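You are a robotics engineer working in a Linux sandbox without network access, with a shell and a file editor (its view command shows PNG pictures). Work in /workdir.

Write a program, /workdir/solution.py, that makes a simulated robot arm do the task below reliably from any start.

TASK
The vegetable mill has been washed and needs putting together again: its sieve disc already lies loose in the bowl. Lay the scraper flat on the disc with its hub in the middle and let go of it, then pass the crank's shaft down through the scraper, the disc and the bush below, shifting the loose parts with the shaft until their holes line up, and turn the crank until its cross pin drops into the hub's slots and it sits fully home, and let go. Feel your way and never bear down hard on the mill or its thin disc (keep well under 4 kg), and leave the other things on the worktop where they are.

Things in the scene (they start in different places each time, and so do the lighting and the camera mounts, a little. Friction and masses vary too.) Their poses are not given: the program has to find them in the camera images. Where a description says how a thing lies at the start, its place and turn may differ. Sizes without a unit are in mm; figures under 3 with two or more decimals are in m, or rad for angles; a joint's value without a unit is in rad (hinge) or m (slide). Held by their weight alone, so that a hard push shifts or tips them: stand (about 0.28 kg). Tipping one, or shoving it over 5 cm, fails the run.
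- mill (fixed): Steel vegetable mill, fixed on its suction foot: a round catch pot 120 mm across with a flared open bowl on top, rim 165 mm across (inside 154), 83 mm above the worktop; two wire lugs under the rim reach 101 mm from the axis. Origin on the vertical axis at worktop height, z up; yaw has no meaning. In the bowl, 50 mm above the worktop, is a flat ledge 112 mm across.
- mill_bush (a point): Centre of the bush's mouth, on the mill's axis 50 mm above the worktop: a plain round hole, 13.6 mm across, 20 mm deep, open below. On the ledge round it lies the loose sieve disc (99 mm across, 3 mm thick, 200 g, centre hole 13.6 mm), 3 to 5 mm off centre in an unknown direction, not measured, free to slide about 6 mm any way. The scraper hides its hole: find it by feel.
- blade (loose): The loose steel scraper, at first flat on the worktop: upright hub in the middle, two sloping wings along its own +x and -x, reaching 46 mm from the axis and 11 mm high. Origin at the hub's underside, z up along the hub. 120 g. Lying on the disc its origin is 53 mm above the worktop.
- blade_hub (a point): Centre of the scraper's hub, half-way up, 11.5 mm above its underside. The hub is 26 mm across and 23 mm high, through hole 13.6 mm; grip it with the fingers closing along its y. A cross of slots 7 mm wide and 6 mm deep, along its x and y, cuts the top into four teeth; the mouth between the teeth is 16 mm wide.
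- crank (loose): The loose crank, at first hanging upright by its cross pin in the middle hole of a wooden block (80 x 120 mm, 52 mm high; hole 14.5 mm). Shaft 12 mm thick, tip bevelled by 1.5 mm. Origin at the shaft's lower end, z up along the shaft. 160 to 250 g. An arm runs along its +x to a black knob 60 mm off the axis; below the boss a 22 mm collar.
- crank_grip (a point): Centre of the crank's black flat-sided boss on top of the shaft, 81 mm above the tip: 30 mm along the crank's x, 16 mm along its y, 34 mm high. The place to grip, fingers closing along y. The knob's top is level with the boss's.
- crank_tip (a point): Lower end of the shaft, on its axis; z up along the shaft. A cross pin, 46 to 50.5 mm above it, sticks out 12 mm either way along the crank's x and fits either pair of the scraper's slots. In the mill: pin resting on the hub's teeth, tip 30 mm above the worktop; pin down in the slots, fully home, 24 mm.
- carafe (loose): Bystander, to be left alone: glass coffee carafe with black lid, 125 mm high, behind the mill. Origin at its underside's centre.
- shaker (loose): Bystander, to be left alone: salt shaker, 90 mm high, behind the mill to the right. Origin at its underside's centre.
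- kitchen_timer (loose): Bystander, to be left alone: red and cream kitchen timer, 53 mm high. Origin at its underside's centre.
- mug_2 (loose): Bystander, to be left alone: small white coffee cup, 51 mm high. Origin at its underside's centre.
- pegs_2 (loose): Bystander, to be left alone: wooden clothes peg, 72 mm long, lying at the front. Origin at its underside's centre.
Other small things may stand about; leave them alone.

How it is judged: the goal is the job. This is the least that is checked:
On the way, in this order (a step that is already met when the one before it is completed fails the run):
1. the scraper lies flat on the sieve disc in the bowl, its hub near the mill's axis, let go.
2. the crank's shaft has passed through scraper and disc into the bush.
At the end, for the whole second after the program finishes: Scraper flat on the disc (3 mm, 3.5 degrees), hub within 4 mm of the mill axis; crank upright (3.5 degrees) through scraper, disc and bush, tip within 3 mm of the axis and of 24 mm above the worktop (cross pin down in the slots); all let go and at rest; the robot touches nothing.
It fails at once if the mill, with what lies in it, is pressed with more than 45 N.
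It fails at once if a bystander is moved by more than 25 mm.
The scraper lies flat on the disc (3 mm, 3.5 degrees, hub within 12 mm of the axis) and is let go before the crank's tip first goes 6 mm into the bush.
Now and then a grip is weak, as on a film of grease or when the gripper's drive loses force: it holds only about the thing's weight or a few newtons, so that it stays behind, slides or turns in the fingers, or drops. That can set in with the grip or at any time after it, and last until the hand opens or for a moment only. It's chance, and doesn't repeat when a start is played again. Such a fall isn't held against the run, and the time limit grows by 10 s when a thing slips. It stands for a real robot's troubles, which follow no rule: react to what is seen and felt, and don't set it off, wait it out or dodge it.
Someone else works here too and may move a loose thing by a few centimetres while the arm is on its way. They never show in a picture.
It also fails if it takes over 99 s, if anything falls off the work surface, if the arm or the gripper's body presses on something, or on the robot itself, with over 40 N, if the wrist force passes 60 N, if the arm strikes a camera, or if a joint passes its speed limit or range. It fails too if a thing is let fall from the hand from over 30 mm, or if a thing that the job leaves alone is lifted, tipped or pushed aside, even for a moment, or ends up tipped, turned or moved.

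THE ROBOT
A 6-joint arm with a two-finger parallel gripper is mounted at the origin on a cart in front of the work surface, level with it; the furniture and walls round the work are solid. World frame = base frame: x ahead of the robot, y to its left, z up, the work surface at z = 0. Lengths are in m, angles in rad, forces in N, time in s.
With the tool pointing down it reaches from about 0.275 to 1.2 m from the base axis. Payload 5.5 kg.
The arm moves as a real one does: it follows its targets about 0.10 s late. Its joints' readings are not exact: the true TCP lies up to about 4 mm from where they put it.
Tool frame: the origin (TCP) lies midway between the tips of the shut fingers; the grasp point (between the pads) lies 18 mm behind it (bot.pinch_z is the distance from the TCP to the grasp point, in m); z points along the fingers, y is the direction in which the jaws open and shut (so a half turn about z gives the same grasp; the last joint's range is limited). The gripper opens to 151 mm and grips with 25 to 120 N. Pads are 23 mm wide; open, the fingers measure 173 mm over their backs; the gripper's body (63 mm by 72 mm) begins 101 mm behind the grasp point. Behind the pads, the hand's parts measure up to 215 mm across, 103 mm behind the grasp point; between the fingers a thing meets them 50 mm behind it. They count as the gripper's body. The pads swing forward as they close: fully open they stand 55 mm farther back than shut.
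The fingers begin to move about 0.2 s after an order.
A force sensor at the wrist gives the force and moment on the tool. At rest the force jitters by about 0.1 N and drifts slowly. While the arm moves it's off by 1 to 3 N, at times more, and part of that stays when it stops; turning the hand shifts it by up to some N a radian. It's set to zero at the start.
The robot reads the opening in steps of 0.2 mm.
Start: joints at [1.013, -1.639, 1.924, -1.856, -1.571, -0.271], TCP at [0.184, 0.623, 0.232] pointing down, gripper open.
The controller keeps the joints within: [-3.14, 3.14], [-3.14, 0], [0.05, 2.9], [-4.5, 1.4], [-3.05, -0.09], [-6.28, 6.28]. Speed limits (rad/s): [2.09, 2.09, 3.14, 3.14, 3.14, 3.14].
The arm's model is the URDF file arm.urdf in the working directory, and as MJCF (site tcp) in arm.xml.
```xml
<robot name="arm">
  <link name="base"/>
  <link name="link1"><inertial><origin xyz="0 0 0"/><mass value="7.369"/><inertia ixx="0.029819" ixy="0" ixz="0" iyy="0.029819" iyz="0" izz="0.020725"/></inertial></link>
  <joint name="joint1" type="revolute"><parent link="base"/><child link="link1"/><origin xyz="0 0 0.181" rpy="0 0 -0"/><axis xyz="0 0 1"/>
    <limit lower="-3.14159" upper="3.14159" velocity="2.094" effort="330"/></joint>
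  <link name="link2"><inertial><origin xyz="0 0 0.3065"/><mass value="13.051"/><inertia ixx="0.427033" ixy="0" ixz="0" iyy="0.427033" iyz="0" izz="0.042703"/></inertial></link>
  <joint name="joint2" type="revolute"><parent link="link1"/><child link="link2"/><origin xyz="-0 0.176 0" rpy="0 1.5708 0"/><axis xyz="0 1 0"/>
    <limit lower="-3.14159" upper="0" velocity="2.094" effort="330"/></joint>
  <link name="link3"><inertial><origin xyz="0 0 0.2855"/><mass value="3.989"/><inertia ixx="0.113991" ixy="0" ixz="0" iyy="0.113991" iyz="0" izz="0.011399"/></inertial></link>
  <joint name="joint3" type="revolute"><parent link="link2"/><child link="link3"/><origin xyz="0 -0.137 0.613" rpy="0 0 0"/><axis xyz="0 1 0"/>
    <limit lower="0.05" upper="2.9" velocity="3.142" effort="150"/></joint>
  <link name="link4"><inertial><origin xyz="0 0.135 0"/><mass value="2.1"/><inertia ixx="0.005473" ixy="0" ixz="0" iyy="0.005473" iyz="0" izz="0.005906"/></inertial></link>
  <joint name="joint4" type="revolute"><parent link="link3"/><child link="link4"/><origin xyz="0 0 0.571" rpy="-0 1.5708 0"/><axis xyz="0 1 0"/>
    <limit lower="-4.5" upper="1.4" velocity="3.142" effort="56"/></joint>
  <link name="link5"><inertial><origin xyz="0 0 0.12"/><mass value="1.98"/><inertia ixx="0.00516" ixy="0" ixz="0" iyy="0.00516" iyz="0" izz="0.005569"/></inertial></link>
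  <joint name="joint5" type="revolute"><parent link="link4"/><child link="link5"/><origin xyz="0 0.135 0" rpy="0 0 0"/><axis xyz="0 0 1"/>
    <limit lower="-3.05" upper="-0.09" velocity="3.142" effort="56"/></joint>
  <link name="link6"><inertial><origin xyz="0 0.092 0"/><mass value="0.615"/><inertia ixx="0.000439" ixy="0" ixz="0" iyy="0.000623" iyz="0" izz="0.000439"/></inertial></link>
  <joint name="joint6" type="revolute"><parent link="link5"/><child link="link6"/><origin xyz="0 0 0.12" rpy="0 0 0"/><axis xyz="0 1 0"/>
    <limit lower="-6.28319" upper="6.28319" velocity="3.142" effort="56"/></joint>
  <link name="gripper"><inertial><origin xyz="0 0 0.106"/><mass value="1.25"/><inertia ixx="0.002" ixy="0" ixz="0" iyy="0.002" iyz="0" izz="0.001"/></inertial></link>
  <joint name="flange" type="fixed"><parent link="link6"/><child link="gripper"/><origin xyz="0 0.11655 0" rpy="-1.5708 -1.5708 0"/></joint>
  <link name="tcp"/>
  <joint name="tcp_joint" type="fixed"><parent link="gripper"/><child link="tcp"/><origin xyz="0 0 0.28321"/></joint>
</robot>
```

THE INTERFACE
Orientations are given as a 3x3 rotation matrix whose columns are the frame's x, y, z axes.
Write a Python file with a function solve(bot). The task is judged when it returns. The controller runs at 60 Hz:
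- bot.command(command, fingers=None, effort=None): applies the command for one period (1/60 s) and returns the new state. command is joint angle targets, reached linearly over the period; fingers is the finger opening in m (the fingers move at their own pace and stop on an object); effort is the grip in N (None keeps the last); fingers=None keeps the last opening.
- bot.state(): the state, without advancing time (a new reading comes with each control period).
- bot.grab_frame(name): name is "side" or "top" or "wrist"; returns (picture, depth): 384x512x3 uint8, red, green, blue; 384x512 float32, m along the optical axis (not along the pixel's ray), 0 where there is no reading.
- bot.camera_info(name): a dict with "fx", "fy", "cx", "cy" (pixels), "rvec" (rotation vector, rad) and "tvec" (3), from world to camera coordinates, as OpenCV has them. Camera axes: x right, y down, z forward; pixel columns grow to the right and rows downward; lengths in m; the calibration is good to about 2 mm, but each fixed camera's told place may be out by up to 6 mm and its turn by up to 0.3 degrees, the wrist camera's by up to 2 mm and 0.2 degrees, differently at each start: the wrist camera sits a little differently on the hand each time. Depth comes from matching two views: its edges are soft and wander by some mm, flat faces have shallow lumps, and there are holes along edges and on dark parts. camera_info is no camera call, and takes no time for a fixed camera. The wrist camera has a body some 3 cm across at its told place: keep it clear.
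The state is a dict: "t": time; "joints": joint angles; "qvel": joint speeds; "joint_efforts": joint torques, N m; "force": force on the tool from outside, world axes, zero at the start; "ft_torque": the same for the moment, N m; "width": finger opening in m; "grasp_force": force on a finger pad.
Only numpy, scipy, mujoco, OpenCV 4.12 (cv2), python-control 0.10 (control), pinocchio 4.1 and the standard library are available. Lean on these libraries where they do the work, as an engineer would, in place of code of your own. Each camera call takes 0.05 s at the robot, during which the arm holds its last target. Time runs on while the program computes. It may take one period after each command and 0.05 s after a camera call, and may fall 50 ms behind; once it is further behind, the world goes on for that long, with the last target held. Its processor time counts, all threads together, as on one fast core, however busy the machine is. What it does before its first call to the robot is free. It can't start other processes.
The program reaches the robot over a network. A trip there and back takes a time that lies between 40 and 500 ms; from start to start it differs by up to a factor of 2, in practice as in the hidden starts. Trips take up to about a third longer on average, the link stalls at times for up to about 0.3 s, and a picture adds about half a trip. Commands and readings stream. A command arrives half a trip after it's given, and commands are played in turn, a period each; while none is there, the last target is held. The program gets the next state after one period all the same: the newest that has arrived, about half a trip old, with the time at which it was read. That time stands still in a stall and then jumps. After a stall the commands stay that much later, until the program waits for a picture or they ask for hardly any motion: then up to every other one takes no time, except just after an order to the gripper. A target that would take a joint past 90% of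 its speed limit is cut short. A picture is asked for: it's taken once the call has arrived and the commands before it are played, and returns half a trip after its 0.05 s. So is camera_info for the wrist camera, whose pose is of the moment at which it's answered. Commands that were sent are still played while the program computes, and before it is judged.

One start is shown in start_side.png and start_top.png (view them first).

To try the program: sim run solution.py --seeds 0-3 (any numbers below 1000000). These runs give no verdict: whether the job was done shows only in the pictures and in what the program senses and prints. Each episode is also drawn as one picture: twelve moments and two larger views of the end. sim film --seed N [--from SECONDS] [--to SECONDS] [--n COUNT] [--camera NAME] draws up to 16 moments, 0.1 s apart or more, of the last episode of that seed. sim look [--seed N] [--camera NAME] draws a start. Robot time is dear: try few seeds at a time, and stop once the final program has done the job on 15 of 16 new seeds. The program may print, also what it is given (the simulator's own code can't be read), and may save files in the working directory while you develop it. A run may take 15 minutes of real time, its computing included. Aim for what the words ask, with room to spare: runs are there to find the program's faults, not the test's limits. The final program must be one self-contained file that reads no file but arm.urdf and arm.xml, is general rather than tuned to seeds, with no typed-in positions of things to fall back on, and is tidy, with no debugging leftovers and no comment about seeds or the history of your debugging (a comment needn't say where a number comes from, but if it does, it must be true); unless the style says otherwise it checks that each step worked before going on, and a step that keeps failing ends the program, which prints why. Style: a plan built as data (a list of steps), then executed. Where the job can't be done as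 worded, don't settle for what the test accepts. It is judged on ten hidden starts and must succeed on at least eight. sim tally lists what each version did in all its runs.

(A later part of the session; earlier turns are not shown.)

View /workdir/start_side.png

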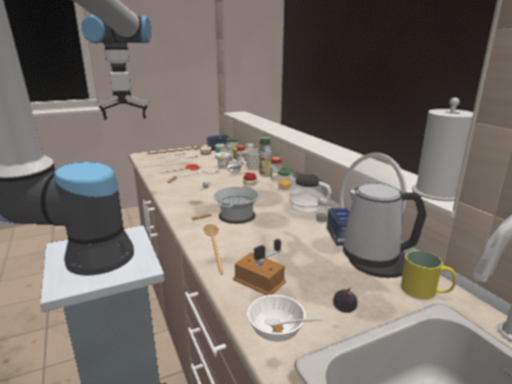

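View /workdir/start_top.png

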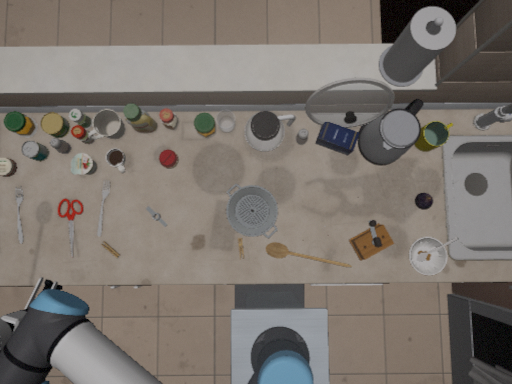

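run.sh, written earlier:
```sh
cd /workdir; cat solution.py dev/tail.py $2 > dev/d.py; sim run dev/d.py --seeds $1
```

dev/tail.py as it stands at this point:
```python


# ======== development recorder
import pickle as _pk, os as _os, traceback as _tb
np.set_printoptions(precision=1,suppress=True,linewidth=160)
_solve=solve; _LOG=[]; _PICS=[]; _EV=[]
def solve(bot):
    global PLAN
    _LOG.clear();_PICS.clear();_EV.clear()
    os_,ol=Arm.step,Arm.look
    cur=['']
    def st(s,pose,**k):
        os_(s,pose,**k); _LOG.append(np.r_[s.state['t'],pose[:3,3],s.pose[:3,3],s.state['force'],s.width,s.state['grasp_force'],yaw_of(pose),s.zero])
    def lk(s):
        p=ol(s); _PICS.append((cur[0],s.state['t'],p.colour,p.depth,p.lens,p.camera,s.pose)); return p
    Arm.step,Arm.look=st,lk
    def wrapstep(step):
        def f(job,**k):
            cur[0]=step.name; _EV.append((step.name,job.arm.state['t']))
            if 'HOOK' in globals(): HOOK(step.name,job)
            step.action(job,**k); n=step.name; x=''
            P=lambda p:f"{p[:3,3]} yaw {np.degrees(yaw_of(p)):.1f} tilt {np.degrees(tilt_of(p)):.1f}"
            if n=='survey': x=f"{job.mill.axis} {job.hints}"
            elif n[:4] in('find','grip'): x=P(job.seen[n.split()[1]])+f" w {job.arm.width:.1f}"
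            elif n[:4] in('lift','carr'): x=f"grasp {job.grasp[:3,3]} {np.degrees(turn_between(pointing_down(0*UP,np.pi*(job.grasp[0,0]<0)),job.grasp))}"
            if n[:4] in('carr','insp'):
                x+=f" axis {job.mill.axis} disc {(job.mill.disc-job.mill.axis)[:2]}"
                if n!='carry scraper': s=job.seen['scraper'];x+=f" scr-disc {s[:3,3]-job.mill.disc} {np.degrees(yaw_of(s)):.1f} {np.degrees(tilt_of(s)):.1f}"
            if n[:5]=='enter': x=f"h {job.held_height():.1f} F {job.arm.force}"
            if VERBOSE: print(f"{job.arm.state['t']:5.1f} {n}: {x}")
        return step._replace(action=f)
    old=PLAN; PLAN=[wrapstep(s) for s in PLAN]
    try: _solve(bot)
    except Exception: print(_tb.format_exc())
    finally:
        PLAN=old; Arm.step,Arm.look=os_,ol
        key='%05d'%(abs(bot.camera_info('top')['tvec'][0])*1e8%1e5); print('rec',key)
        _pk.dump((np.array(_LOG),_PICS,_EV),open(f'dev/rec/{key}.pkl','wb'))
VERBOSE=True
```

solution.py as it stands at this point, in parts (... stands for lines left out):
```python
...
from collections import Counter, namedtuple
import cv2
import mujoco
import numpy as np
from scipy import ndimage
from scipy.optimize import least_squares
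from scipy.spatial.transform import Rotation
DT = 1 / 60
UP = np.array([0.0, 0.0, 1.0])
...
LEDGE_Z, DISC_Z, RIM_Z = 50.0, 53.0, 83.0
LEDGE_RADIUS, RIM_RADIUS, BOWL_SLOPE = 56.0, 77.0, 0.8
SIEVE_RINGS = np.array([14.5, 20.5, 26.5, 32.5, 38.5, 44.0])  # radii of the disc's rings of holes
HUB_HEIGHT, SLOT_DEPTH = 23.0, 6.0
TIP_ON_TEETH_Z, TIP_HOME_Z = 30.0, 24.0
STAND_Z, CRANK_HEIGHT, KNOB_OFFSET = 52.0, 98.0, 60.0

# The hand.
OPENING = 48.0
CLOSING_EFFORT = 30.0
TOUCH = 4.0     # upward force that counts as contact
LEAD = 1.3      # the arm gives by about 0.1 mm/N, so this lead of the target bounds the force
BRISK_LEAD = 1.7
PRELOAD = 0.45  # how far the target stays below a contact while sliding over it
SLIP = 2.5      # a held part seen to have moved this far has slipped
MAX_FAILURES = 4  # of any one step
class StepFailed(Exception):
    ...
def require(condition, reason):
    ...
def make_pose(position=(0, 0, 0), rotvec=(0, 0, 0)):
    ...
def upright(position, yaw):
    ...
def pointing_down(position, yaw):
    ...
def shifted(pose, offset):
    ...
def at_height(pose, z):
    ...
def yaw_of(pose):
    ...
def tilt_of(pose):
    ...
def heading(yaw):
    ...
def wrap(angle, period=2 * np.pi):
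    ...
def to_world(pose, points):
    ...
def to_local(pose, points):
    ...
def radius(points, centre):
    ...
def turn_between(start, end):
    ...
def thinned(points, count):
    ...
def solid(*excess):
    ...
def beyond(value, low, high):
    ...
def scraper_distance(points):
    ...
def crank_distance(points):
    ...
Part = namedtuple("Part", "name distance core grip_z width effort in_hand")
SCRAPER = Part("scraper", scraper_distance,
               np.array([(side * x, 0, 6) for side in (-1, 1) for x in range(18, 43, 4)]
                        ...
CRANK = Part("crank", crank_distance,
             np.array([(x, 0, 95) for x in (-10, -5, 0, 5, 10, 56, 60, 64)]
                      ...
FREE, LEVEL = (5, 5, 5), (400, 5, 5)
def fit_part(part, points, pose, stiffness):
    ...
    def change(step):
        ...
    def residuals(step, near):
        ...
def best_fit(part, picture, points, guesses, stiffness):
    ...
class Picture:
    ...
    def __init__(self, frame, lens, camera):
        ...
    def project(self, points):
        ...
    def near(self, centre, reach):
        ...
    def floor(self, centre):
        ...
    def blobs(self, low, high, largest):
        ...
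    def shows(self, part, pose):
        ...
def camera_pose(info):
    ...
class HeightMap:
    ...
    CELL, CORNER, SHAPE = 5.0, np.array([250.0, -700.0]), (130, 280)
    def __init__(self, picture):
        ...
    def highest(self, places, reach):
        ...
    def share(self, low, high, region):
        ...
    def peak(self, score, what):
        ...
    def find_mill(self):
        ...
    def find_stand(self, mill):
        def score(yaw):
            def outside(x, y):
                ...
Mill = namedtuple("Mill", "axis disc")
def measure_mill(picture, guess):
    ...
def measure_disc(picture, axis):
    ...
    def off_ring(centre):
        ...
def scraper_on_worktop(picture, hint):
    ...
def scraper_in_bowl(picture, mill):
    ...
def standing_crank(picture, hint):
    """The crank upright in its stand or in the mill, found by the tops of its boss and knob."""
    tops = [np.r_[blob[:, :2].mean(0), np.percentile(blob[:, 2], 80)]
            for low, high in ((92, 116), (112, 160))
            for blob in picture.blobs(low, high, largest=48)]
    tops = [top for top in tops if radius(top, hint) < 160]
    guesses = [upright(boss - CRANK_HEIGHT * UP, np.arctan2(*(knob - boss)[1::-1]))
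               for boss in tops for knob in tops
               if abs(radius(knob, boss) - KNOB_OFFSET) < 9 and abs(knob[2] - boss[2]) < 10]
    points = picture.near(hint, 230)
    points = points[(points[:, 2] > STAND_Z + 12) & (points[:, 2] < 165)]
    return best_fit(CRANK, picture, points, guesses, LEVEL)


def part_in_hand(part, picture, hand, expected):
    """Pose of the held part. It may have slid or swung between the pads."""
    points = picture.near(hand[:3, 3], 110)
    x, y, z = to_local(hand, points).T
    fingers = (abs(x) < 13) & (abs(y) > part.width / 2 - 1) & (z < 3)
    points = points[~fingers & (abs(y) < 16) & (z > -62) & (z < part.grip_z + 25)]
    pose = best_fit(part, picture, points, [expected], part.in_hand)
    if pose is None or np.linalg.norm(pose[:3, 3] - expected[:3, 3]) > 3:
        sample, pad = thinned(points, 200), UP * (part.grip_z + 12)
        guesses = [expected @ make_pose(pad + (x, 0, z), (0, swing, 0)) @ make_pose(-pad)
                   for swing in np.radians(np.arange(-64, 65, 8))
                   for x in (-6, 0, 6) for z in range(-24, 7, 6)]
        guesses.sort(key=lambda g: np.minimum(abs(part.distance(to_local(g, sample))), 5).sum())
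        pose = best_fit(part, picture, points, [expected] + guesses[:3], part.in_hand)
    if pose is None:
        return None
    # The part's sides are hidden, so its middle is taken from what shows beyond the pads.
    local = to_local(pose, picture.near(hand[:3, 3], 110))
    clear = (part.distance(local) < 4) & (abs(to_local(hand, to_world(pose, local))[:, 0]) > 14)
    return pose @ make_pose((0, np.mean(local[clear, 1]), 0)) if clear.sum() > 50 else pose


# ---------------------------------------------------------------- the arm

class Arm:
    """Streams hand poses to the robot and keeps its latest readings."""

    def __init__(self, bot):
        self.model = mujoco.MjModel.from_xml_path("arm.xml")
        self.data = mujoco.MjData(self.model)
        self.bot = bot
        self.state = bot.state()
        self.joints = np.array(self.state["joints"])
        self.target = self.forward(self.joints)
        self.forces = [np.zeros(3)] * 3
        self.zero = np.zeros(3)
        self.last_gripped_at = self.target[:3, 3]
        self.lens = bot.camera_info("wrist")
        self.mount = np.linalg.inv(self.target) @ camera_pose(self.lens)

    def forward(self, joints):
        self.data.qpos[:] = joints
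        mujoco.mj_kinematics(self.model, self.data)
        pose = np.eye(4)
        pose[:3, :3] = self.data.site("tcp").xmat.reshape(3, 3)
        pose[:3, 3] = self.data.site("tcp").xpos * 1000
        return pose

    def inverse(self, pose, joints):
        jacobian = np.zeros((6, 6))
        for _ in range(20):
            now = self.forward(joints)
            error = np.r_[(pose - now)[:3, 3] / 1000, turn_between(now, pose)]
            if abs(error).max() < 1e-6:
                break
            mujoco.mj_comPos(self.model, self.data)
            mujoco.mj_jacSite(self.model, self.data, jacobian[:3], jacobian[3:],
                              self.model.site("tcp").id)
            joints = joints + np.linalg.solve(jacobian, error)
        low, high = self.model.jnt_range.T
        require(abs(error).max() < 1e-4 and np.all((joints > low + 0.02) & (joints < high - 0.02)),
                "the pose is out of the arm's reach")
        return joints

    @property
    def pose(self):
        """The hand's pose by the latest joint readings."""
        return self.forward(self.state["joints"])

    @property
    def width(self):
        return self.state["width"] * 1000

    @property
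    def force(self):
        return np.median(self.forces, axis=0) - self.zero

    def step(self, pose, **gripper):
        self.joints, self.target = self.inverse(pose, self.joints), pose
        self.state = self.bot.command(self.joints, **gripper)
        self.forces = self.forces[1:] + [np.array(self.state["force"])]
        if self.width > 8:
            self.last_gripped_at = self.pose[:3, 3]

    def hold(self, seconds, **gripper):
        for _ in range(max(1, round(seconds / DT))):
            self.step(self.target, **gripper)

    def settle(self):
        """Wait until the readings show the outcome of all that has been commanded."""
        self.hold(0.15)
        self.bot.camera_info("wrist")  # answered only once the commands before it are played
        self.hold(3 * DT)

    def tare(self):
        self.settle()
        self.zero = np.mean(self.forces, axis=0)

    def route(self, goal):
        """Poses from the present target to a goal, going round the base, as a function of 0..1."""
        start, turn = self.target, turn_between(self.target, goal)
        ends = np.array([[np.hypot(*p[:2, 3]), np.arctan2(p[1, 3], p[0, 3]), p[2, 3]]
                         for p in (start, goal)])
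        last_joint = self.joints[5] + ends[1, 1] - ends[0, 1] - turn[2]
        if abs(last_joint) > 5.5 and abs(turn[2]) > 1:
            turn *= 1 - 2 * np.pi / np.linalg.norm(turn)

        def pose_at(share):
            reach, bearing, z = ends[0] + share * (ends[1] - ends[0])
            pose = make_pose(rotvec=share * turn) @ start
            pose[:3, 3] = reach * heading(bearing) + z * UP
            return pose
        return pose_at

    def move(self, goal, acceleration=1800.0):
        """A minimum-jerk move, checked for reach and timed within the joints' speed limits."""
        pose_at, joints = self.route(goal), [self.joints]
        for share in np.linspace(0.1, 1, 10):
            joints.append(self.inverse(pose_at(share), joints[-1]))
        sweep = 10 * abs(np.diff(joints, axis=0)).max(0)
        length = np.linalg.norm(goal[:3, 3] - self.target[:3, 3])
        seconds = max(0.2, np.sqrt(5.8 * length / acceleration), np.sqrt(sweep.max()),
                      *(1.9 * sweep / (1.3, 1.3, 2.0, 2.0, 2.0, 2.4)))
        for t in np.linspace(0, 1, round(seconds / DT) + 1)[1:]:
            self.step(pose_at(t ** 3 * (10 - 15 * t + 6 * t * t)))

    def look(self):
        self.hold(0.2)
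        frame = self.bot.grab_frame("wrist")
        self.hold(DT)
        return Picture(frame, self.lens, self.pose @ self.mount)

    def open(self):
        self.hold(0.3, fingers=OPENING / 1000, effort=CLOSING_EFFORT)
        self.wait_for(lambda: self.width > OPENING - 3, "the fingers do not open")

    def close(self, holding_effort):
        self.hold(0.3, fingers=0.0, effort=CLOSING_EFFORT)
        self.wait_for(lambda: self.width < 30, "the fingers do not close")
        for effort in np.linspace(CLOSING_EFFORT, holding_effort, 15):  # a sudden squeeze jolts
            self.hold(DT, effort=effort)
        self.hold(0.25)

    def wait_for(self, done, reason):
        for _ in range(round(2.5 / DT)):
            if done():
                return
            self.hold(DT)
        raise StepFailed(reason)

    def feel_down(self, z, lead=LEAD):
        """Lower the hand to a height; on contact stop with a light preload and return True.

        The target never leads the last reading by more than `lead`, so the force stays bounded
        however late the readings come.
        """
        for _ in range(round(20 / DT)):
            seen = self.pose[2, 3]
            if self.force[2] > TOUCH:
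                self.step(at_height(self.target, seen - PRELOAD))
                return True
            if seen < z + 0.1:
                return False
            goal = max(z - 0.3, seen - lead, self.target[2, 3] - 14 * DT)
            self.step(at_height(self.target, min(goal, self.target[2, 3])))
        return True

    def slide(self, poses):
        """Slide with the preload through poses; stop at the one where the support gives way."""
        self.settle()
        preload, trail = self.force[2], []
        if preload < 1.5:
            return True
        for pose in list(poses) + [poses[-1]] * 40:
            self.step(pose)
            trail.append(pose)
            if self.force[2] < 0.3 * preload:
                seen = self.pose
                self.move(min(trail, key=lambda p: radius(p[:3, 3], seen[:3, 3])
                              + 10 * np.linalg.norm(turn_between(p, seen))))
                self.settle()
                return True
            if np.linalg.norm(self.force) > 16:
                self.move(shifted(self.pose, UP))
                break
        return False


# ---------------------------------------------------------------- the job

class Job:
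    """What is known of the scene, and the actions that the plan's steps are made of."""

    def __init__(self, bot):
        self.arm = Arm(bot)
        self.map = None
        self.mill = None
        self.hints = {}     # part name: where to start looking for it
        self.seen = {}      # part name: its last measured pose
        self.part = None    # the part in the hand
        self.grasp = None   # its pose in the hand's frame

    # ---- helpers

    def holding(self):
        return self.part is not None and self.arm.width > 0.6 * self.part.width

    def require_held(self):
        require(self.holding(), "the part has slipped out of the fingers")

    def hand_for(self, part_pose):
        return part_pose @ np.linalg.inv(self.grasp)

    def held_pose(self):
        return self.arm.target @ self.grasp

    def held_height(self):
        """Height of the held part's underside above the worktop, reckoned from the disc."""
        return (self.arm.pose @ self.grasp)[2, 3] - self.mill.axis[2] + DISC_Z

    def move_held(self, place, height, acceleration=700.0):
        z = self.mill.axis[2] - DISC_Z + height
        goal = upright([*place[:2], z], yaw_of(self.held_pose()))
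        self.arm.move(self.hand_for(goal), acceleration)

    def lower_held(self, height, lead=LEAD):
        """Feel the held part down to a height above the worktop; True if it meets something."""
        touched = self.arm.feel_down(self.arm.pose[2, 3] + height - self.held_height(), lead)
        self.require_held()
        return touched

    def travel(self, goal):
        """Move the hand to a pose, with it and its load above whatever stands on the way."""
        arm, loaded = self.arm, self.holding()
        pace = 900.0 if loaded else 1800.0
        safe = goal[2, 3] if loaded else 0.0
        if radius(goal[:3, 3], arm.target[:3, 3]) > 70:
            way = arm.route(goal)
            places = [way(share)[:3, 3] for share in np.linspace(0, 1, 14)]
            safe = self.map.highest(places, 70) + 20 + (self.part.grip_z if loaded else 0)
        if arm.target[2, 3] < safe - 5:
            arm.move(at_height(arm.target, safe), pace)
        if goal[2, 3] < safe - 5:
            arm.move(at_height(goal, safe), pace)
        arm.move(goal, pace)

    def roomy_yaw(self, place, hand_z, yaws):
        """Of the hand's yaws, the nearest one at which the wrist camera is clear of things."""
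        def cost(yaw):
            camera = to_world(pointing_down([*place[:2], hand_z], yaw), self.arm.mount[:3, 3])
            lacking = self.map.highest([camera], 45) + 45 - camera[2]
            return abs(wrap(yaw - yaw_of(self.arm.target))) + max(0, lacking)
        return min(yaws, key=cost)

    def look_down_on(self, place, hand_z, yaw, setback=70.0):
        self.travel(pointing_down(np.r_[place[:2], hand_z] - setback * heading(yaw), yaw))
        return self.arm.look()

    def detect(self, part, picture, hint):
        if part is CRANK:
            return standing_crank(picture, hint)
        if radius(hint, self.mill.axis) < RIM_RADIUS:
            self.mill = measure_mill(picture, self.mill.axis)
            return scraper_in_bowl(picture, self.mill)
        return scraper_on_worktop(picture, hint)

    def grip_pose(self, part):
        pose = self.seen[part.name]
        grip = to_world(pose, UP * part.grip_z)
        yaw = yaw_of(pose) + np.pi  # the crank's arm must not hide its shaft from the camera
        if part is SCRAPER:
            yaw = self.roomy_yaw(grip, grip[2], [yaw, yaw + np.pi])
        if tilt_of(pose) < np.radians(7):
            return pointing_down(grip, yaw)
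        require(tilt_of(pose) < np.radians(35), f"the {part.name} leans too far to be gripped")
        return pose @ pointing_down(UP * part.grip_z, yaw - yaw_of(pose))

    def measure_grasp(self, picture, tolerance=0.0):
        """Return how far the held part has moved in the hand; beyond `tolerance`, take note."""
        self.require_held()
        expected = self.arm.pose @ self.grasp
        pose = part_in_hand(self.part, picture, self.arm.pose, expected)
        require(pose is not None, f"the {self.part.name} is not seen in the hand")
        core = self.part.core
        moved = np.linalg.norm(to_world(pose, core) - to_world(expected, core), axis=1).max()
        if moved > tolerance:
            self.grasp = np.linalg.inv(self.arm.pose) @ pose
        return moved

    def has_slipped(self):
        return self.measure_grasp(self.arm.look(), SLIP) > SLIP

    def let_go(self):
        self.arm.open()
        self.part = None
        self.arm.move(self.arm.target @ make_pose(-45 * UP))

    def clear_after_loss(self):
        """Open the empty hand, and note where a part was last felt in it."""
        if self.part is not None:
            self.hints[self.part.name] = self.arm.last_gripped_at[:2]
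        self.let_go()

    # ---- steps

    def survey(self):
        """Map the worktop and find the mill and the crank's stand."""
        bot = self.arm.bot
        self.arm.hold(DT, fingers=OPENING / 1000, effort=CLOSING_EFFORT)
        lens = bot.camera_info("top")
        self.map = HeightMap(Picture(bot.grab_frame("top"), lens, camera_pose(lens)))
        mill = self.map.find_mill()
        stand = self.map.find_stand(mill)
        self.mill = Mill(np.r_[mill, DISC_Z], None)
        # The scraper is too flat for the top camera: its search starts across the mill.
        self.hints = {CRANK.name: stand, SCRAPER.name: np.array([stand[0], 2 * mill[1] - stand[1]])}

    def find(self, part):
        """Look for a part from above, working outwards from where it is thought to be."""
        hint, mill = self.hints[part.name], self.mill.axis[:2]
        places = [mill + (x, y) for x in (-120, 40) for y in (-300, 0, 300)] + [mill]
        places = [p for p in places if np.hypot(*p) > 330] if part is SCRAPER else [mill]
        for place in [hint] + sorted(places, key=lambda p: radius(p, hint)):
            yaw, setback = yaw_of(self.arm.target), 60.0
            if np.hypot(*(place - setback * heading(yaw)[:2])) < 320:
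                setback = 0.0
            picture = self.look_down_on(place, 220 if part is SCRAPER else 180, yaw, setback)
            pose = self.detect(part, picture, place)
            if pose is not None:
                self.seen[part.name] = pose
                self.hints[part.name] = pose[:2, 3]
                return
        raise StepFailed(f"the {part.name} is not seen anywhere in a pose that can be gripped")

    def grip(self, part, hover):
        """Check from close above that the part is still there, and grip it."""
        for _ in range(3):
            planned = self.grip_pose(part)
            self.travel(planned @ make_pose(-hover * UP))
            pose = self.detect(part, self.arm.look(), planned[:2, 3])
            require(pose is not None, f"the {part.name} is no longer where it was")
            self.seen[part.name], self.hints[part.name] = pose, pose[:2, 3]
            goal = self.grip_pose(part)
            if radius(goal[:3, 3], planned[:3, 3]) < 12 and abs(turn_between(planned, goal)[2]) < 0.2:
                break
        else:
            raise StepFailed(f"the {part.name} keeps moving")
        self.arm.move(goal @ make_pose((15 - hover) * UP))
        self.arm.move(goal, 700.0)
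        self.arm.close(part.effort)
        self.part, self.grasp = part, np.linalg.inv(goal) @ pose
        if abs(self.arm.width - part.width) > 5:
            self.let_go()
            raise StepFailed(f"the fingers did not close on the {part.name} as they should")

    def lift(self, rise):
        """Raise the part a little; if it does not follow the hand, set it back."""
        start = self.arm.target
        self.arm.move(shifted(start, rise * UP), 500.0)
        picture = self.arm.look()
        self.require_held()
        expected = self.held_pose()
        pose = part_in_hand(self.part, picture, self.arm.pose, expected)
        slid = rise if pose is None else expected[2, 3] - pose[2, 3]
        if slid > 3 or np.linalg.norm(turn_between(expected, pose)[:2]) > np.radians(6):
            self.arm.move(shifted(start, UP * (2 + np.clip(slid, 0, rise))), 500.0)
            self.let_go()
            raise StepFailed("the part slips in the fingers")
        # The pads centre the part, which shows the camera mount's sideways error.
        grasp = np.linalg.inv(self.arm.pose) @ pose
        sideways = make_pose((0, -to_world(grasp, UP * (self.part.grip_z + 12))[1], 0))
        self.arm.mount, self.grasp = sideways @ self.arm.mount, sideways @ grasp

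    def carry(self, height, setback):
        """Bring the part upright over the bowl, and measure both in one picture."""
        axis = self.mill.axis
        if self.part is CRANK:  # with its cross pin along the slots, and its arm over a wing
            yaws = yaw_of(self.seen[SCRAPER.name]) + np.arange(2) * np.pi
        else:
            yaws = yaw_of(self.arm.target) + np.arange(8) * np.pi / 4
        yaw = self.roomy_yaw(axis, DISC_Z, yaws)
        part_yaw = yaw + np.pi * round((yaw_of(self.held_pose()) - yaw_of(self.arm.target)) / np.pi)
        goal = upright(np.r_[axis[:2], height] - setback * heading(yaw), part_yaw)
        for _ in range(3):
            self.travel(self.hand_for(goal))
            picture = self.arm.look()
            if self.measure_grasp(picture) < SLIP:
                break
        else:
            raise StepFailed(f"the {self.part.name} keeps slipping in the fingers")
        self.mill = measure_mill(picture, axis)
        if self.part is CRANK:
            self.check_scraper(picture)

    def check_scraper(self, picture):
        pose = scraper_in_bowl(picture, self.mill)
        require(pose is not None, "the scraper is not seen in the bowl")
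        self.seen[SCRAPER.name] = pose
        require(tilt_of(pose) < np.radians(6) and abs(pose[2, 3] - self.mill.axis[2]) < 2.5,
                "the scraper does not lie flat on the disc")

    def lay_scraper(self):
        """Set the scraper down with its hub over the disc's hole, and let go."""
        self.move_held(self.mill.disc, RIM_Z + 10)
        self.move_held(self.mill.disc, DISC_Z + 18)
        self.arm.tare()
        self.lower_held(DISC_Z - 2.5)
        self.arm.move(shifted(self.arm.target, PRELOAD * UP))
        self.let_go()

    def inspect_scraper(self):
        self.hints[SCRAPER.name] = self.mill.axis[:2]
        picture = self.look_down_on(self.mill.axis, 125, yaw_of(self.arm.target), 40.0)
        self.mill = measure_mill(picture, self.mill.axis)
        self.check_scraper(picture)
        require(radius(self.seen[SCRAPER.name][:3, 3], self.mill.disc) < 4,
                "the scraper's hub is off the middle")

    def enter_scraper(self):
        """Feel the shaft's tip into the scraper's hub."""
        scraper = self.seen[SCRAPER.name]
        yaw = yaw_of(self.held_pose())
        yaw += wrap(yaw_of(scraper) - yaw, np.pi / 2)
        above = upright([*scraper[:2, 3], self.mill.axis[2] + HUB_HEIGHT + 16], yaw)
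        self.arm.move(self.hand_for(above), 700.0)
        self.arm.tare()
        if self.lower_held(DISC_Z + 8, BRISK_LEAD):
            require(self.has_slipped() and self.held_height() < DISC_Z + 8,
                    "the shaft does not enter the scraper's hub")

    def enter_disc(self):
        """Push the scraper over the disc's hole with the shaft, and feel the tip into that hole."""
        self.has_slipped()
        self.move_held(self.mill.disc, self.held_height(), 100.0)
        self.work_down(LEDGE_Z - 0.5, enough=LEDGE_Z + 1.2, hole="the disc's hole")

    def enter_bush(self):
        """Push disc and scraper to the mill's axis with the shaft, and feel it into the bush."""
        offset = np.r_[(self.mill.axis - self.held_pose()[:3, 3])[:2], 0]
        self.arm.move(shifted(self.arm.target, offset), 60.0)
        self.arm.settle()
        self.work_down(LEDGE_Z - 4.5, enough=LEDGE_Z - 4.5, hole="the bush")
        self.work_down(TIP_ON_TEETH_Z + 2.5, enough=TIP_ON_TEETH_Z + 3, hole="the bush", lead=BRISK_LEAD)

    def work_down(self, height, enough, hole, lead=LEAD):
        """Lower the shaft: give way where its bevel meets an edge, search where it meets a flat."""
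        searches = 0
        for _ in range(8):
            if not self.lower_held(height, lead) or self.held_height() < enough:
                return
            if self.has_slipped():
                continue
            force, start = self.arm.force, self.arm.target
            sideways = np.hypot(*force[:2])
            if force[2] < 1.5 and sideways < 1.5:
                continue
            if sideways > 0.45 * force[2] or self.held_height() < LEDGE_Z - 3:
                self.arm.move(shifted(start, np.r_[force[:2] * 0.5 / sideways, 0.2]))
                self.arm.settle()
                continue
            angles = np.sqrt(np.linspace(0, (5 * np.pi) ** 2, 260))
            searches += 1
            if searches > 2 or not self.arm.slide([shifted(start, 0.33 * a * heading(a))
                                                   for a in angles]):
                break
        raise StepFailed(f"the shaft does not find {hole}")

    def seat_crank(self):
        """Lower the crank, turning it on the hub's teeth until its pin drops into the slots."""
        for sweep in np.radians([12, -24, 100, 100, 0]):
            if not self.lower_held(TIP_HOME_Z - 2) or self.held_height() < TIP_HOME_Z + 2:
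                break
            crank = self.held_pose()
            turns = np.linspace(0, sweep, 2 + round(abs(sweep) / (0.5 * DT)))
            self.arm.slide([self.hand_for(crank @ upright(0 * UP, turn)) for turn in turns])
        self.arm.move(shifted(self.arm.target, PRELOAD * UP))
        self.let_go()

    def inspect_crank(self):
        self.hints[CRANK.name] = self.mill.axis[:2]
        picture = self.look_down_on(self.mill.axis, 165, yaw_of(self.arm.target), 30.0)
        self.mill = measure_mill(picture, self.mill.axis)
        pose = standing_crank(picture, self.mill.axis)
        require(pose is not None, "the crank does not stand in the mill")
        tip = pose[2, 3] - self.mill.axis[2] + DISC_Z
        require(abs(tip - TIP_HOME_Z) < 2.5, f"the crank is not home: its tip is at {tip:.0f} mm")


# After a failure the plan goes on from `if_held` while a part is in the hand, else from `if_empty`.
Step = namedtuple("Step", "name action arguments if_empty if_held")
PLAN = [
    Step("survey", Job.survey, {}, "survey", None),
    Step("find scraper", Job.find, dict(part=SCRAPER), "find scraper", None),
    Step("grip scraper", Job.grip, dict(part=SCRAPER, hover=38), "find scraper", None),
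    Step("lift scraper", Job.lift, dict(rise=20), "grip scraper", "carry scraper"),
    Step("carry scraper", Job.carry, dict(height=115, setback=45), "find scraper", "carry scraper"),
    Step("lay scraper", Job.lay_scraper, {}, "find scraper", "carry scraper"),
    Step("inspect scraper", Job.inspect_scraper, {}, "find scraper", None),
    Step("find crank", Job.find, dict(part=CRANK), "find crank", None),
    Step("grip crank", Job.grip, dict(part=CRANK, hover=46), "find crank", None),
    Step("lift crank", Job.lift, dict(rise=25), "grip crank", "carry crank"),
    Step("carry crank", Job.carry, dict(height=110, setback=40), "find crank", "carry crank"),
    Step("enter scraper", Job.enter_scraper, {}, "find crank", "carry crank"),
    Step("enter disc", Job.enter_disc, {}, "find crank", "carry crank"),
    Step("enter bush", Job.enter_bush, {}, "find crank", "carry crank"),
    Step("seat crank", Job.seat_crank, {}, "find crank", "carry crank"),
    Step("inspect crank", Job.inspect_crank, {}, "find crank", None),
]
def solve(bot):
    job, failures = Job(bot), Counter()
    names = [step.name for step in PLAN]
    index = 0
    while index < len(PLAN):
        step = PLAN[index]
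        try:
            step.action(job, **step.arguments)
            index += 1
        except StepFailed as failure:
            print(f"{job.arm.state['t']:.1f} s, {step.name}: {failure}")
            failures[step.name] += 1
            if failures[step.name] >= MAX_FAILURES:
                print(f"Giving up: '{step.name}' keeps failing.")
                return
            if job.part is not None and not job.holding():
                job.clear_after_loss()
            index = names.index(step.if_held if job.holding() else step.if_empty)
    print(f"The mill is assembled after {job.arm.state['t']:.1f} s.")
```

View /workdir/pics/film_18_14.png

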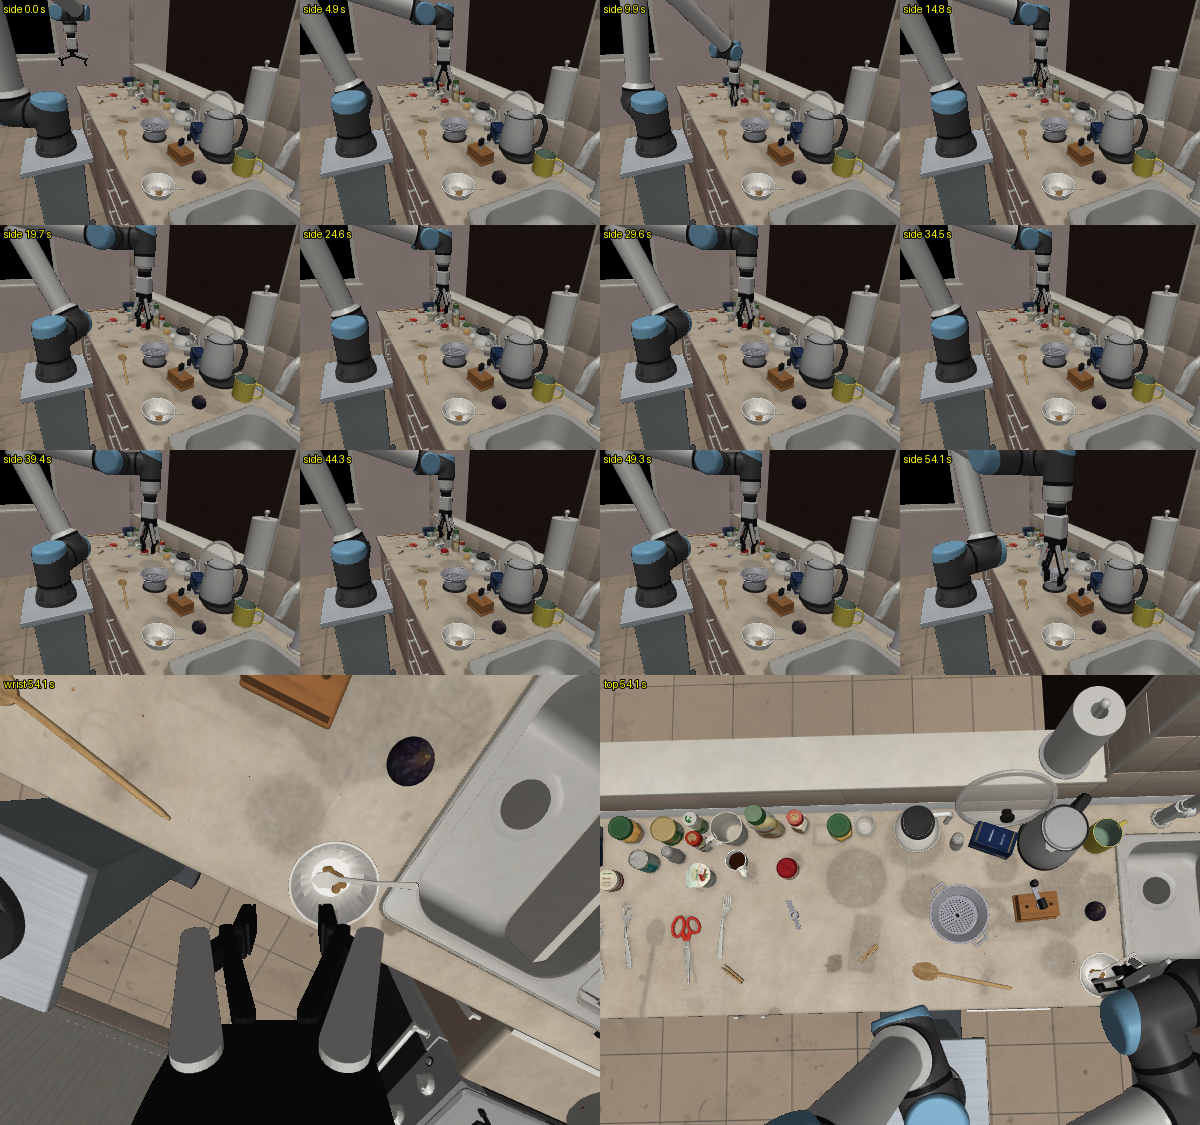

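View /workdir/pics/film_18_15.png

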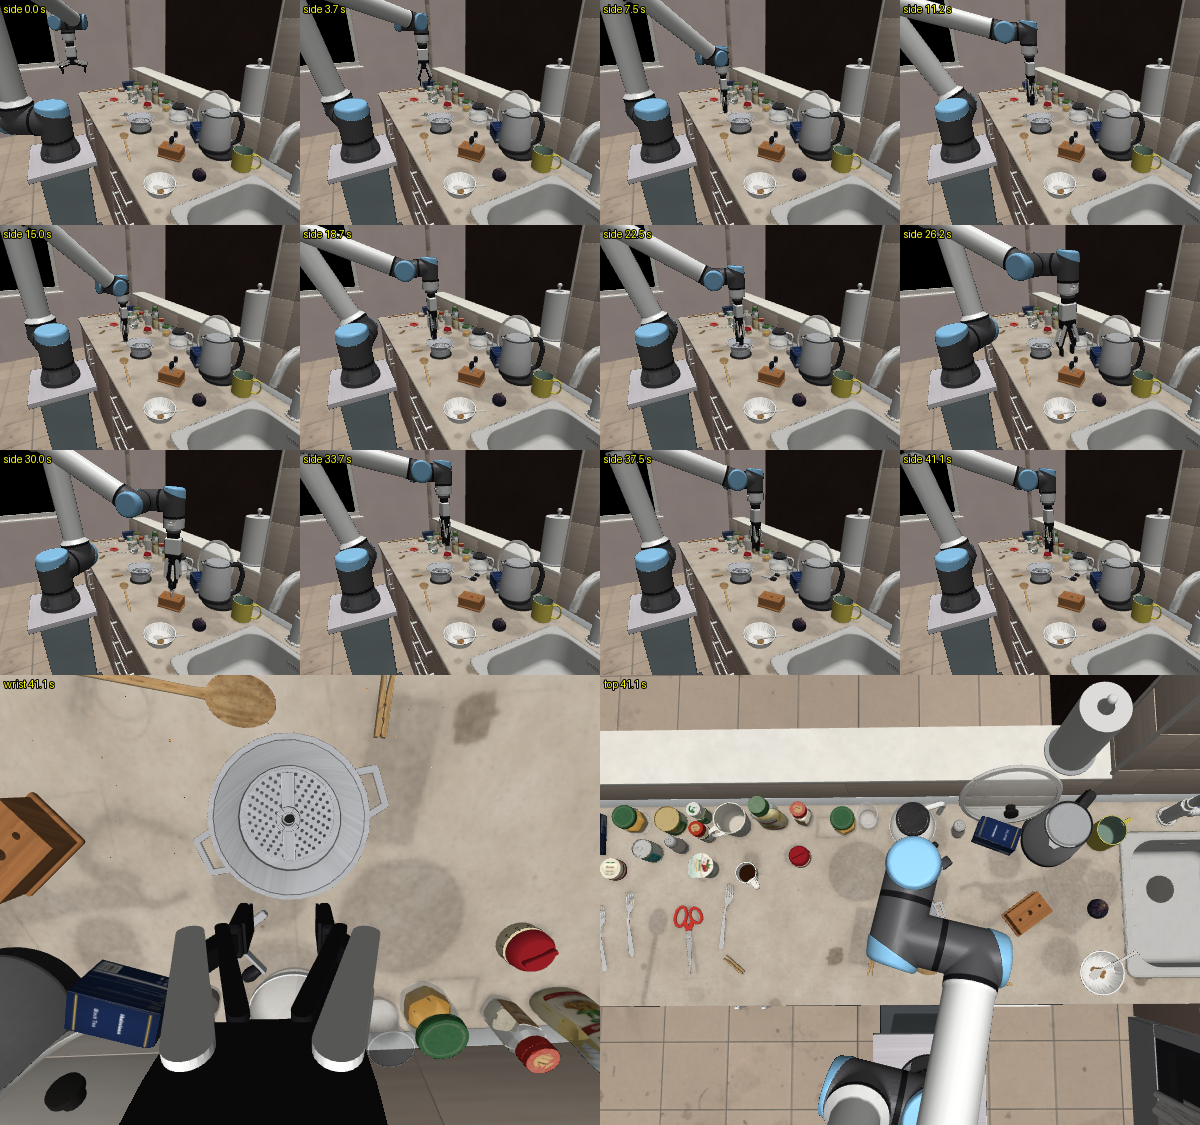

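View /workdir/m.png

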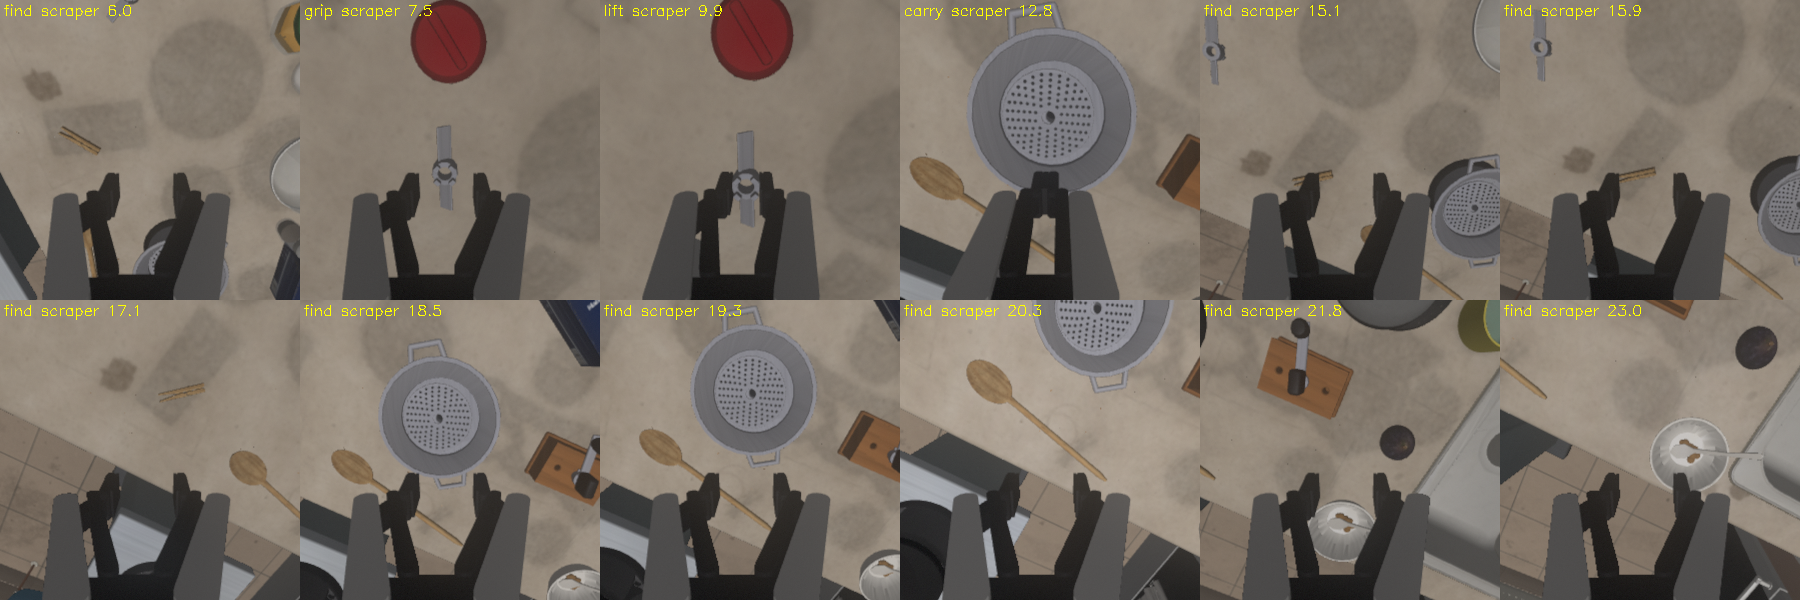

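```bash
cd /workdir; python3 - <<'E'
import pickle,numpy as np,glob
import matplotlib; matplotlib.use('Agg'); import matplotlib.pyplot as plt
fig,ax=plt.subplots(4,2,figsize=(18,12))
for a,(k,t0,t1) in zip(ax,[('66116',18.5,22),('66116',28,32),('56137',8,12),('75910',26.5,30)]):
    L=pickle.load(open(f'dev/rec/{k}.pkl','rb'))[0];L=L[(L[:,0]>t0)&(L[:,0]<t1)]
    a[0].plot(L[:,0],L[:,10:12],L[:,0],L[:,6]);a[1].plot(L[:,0],L[:,7:10]);a[0].grid();a[1].grid()
plt.tight_layout();plt.savefig('m3.png',dpi=80)
E
```

View /workdir/m3.png

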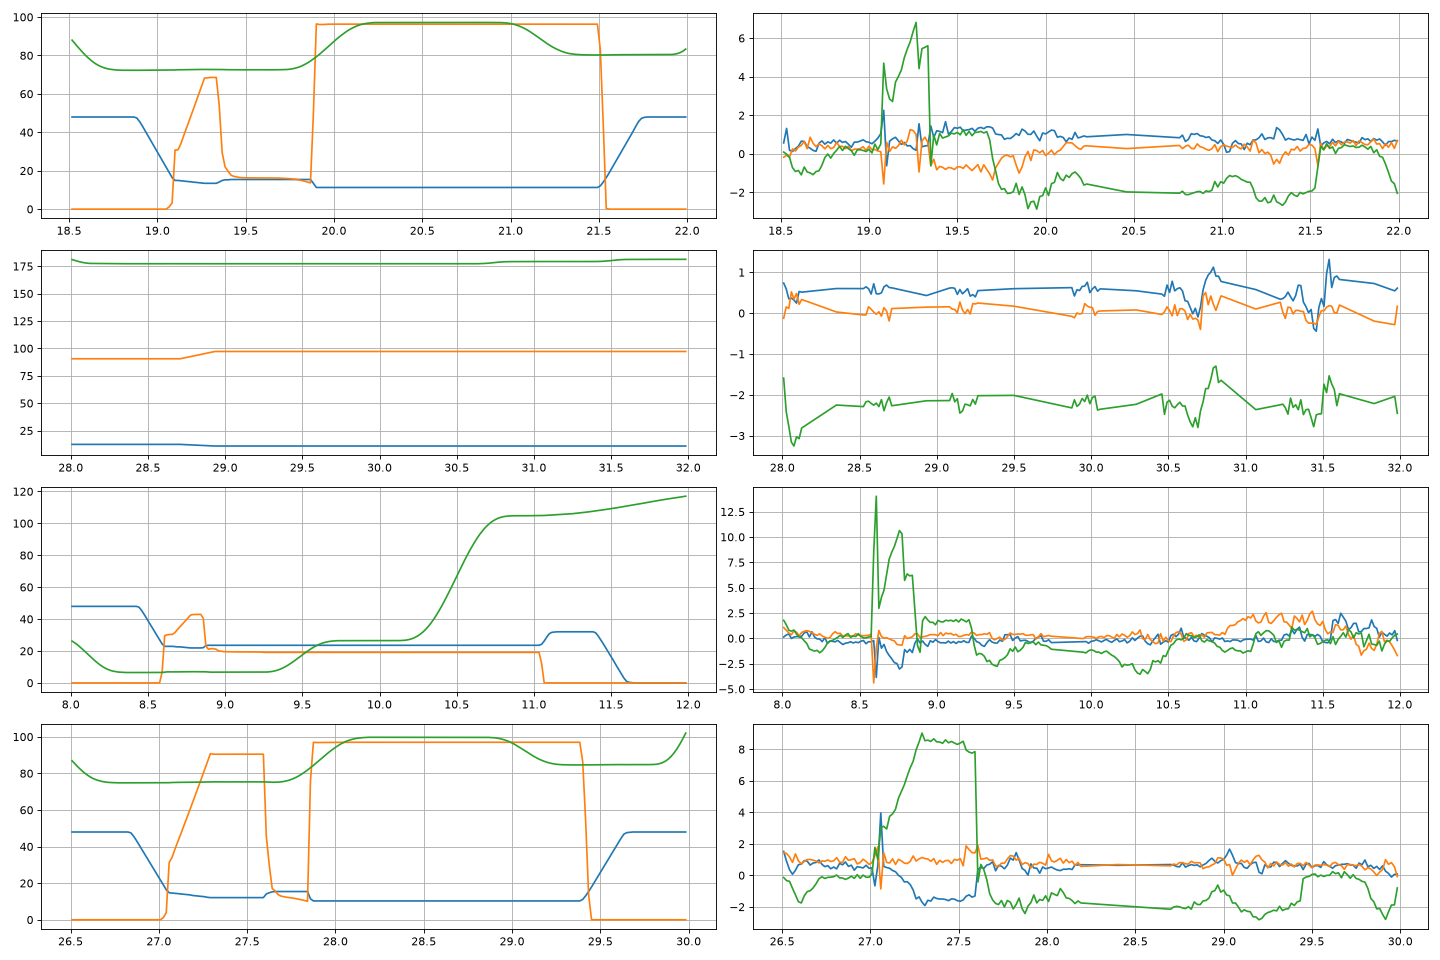

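```bash
cd /workdir; python3 - <<'E'
s=open('solution.py').read()
def rep(a,b,n=1):
    global s
    assert s.count(a)==n,a
    s=s.replace(a,b)
rep("((92, 116), (112, 160))","((92, 116), (112, 138), (134, 162))")
rep('''        if radius(goal[:3, 3], arm.target[:3, 3]) > 70:''','''        if radius(goal[:3, 3], arm.target[:3, 3]) > 15:''')
rep('''            safe = self.map.highest(places, 70) + 20 + (self.part.grip_z if loaded else 0)
''','''            safe = max(self.map.highest(places, 70), RIM_Z) + 20 + (self.part.grip_z if loaded else 0)
''')
rep('''    def look_down_on(self, place, hand_z, yaw, setback=70.0):
        self.travel(pointing_down(np.r_[place[:2], hand_z] - setback * heading(yaw), yaw))
        return self.arm.look()
''','''    def look_down_on(self, place, hand_z, setback):
        """Take a picture with the hand set back from a place, so that the fingers do not hide it."""
        yaw = yaw_of(self.arm.target)
        spot = place[:2] - setback * heading(yaw)[:2]
        spot *= max(1, NEAREST_REACH / np.hypot(*spot))
        self.travel(pointing_down([*spot, max(hand_z, self.map.highest([spot], 80) + 30)], yaw))
        return self.arm.look()
''')
rep("OPENING = 48.0","NEAREST_REACH = 320.0\nOPENING = 48.0")
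a=s.index("        places = [mill + (x, y)");b=s.index("            pose = self.detect(part, picture, place)")
s=s[:a]+'''        places = [mill]
        if part is SCRAPER:
            places += [mill + (x, y) for x in (-120, 40) for y in (-300, 0, 300)]
        for place in [hint] + sorted(places, key=lambda p: radius(p, hint)):
            picture = self.look_down_on(place, 220 if part is SCRAPER else 190, setback=60)
'''+s[b:]
rep("125, yaw_of(self.arm.target), 40.0)","125, setback=40)")
rep("165, yaw_of(self.arm.target), 30.0)","165, setback=30)")
rep('''    def require_held(self):''','''    def grip_is_weak(self):
        return self.arm.state["grasp_force"] < 0.6 * self.part.effort

    def require_held(self):''')
a=s.index('''        """Raise the part a little;''');b=s.index("        # The pads centre the part")
s=s[:a]+'''        """Raise the part a little; if it is not held firmly, set it back."""
        start = self.arm.target
        self.arm.move(shifted(start, rise * UP), 500.0)
        picture = self.arm.look()
        self.require_held()
        expected = self.held_pose()
        pose = part_in_hand(self.part, picture, self.arm.pose, expected)
        if (pose is None or self.grip_is_weak() or expected[2, 3] - pose[2, 3] > 3
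                or np.linalg.norm(turn_between(expected, pose)[:2]) > np.radians(6)):
            self.arm.tare()
            self.arm.feel_down(start[2, 3], BRISK_LEAD)
            self.let_go()
            raise StepFailed("the part is not held firmly")
        self.slips = 0
'''+s[b:]
rep('''        self.grasp = None   # its pose in the hand's frame
''','''        self.grasp = None   # its pose in the hand's frame
        self.slips = 0      # how often it has been seen to slip in the mill
''')
rep('''        return self.measure_grasp(self.arm.look(), SLIP) > SLIP
''','''        slipped = self.measure_grasp(self.arm.look(), SLIP) > SLIP
        self.slips += slipped
        return slipped

    def check_grip_in_hub(self):
        """Return whether the crank has slipped. A grip too weak to push with is given up.

        With its shaft in the scraper's hub the crank stands by itself and can be gripped afresh.
        """
        slipped = self.has_slipped()
        if self.grip_is_weak() or self.slips > 1 or tilt_of(self.held_pose()) > np.radians(4):
            self.lower_held(min(self.held_height(), LEDGE_Z))
            self.hints[CRANK.name] = self.mill.axis[:2]
            self.let_go()
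            raise StepFailed("the crank is not held firmly")
        return slipped
''')
rep('''        self.has_slipped()
        self.move_held(self.mill.disc''','''        self.check_grip_in_hub()
        self.move_held(self.mill.disc''')
rep('''        self.arm.move(shifted(self.arm.target, offset), 60.0)
        self.arm.settle()
''','''        self.arm.move(shifted(self.arm.target, offset), 60.0)
        self.check_grip_in_hub()
''')
rep('''            if self.has_slipped():
                continue
            force''','''            if self.check_grip_in_hub():
                continue
            force''')
rep('''            crank = self.held_pose()
''','''            if self.has_slipped():
                continue
            crank = self.held_pose()
''')
rep('''f"the crank is not home: its tip is at {tip:.0f} mm")
''','''f"the crank is not home: its tip is at {tip:.0f} mm")
        require(tilt_of(pose) < np.radians(3.5), "the crank leans")
''')
rep('''        pose = standing_crank(picture, self.mill.axis)
        require(pose is not None, "the crank does not stand in the mill")
''','''        pose = standing_crank(picture, self.mill.axis)
        require(pose is not None and radius(pose[:3, 3], self.mill.axis) < 5,
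                "the crank does not stand in the mill")
        self.seen[CRANK.name] = pose
''')
rep('''        try:
            step.action''','''        try:
            if job.part is not None and step.if_held is None:
                job.clear_after_loss()
            step.action''')
rep('''            if job.part is not None and not job.holding():
                job.clear_after_loss()
            index''','''            index''')
open('solution.py','w').write(s)
t=open('dev/tail.py').read()
t=t.replace("            if n[:5]=='enter'","            if n=='inspect crank': c=job.seen['crank']; x=f\"tip {c[:3,3]-job.mill.axis+53*UP} tilt {np.degrees(tilt_of(c)):.1f} disc {(job.mill.disc-job.mill.axis)[:2]}\"\n            if n[:5]=='enter'")
open('dev/tail.py','w').write(t)
E
cat > dev/h4.py <<'E'
_n={}
_w=Job.grip_is_weak
def HOOK(n,job):
    if n=='survey': _n.clear()
    if n==AT and n not in _n:
        _n[n]=1
        def once(): del job.grip_is_weak; return True
        job.grip_is_weak=once
AT='enter disc'
E
bash dev/run.sh 16-17 dev/h4.py | grep -v -E "survey"
```

```text
seed 16: ran (46.07 s, 1.25 s of it while the program computed)
  peaks (forces smoothed over 0.04 s; joint_speed as a share of its limit): {'wrist_N': 13.53, 'joint_speed': 0.74}; upsets: ['blade was moved 20 mm at 5.6 s']
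  printed:
      5.1 find scraper: [547.  337.8   3.5] yaw -29.0 tilt 1.6 w 48.0
      9.9 grip scraper: [567.3 336.8   3.6] yaw -31.9 tilt 0.3 w 20.8
     10.8 lift scraper: grasp [0.8 0.  6.7] [0.  1.4 2.5]
     13.7 carry scraper: grasp [1.  0.2 6.6] [-0.   1.7  2. ] axis [ 538.2 -108.7   55.9] disc [ 1.7 -4.1]
     18.7 lay scraper: 
     19.4 inspect scraper:  axis [ 538.  -108.6   55.8] disc [ 1.8 -4. ] scr-disc [ 1.3 -0.1 -0.4] -30.4 0.9
     21.5 find crank: [ 557.2 -369.     9.3] yaw 62.3 tilt 0.8 w 48.0
     25.7 grip crank: [ 555.2 -366.4    9.2] yaw 65.9 tilt 0.7 w 12.0
     26.6 lift crank: grasp [ 1.4  0.1 67.8] [-0.   0.9  0. ]
     32.5 carry crank: grasp [ 0.6  0.  67.9] [-0.   0.4 -0. ] axis [ 534.9 -107.    56.4] disc [ 2.2 -4.7] scr-disc [-0.5  0.5 -0.2] 149.8 1.2
     36.9 enter scraper: h 61.0 F [ 0.4  0.3 -0. ]
    39.7 s, enter disc: the crank is not held firmly
    41.1 s, find crank: the crank is not seen anywhere in a pose that can be gripped
    42.3 s, find crank: the crank is not seen anywhere in a pose that can be gripped
    43.5 s, find crank: the crank is not seen anywhere in a pose that can be gripped
    44.7 s, find crank: the crank is not seen anywhere in a pose that can be gripped
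    Giving up: 'find crank' keeps failing.
    rec 43766
seed 17: ran (40.4 s, 0.99 s of it while the program computed)
  peaks (forces smoothed over 0.04 s; joint_speed as a share of its limit): {'wrist_N': 15.19, 'joint_speed': 0.74}
  printed:
      4.2 find scraper: [524.2 237.    2.8] yaw 60.8 tilt 0.4 w 48.0
      7.4 grip scraper: [522.2 237.8   2.8] yaw 62.5 tilt 0.3 w 20.8
      8.3 lift scraper: grasp [0.1 0.  6.5] [-0.1  0.2  0.8]
     11.0 carry scraper: grasp [-0.1 -0.4  6.5] [-0.1 -0.2  1. ] axis [463.1 -69.5  55.4] disc [ 3.4 -3. ]
     16.3 lay scraper: 
     17.1 inspect scraper:  axis [463.  -69.3  55.3] disc [ 3.3 -3. ] scr-disc [ 0.9 -1.1 -0.3] -117.7 0.5
     18.6 find crank: [ 448.8 -335.1    8.4] yaw -20.6 tilt 0.1 w 48.0
     22.3 grip crank: [ 449.8 -331.4    8.4] yaw -26.7 tilt 0.1 w 12.1
     23.2 lift crank: grasp [ 0.8 -0.1 67.7] [0.1 0.4 0. ]
     26.1 carry crank: grasp [ 0.6 -0.8 67.8] [0.1 0.3 0. ] axis [462.8 -69.1  55.6] disc [ 2.3 -3.4] scr-disc [ 1.9  0.7 -0.5] 62.7 1.4
     30.8 enter scraper: h 61.0 F [ 0.1 -0.   0.2]
    33.8 s, enter disc: the crank is not held firmly
    35.3 s, find crank: the crank is not seen anywhere in a pose that can be gripped
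    36.5 s, find crank: the crank is not seen anywhere in a pose that can be gripped
    37.8 s, find crank: the crank is not seen anywhere in a pose that can be gripped
    39.0 s, find crank: the crank is not seen anywhere in a pose that can be gripped
    Giving up: 'find crank' keeps failing.
    rec 70976
seed 16 drawn, picture: /workdir/pics/film_20_16.png
seed 17 drawn, picture: /workdir/pics/film_20_17.png
2 run
```

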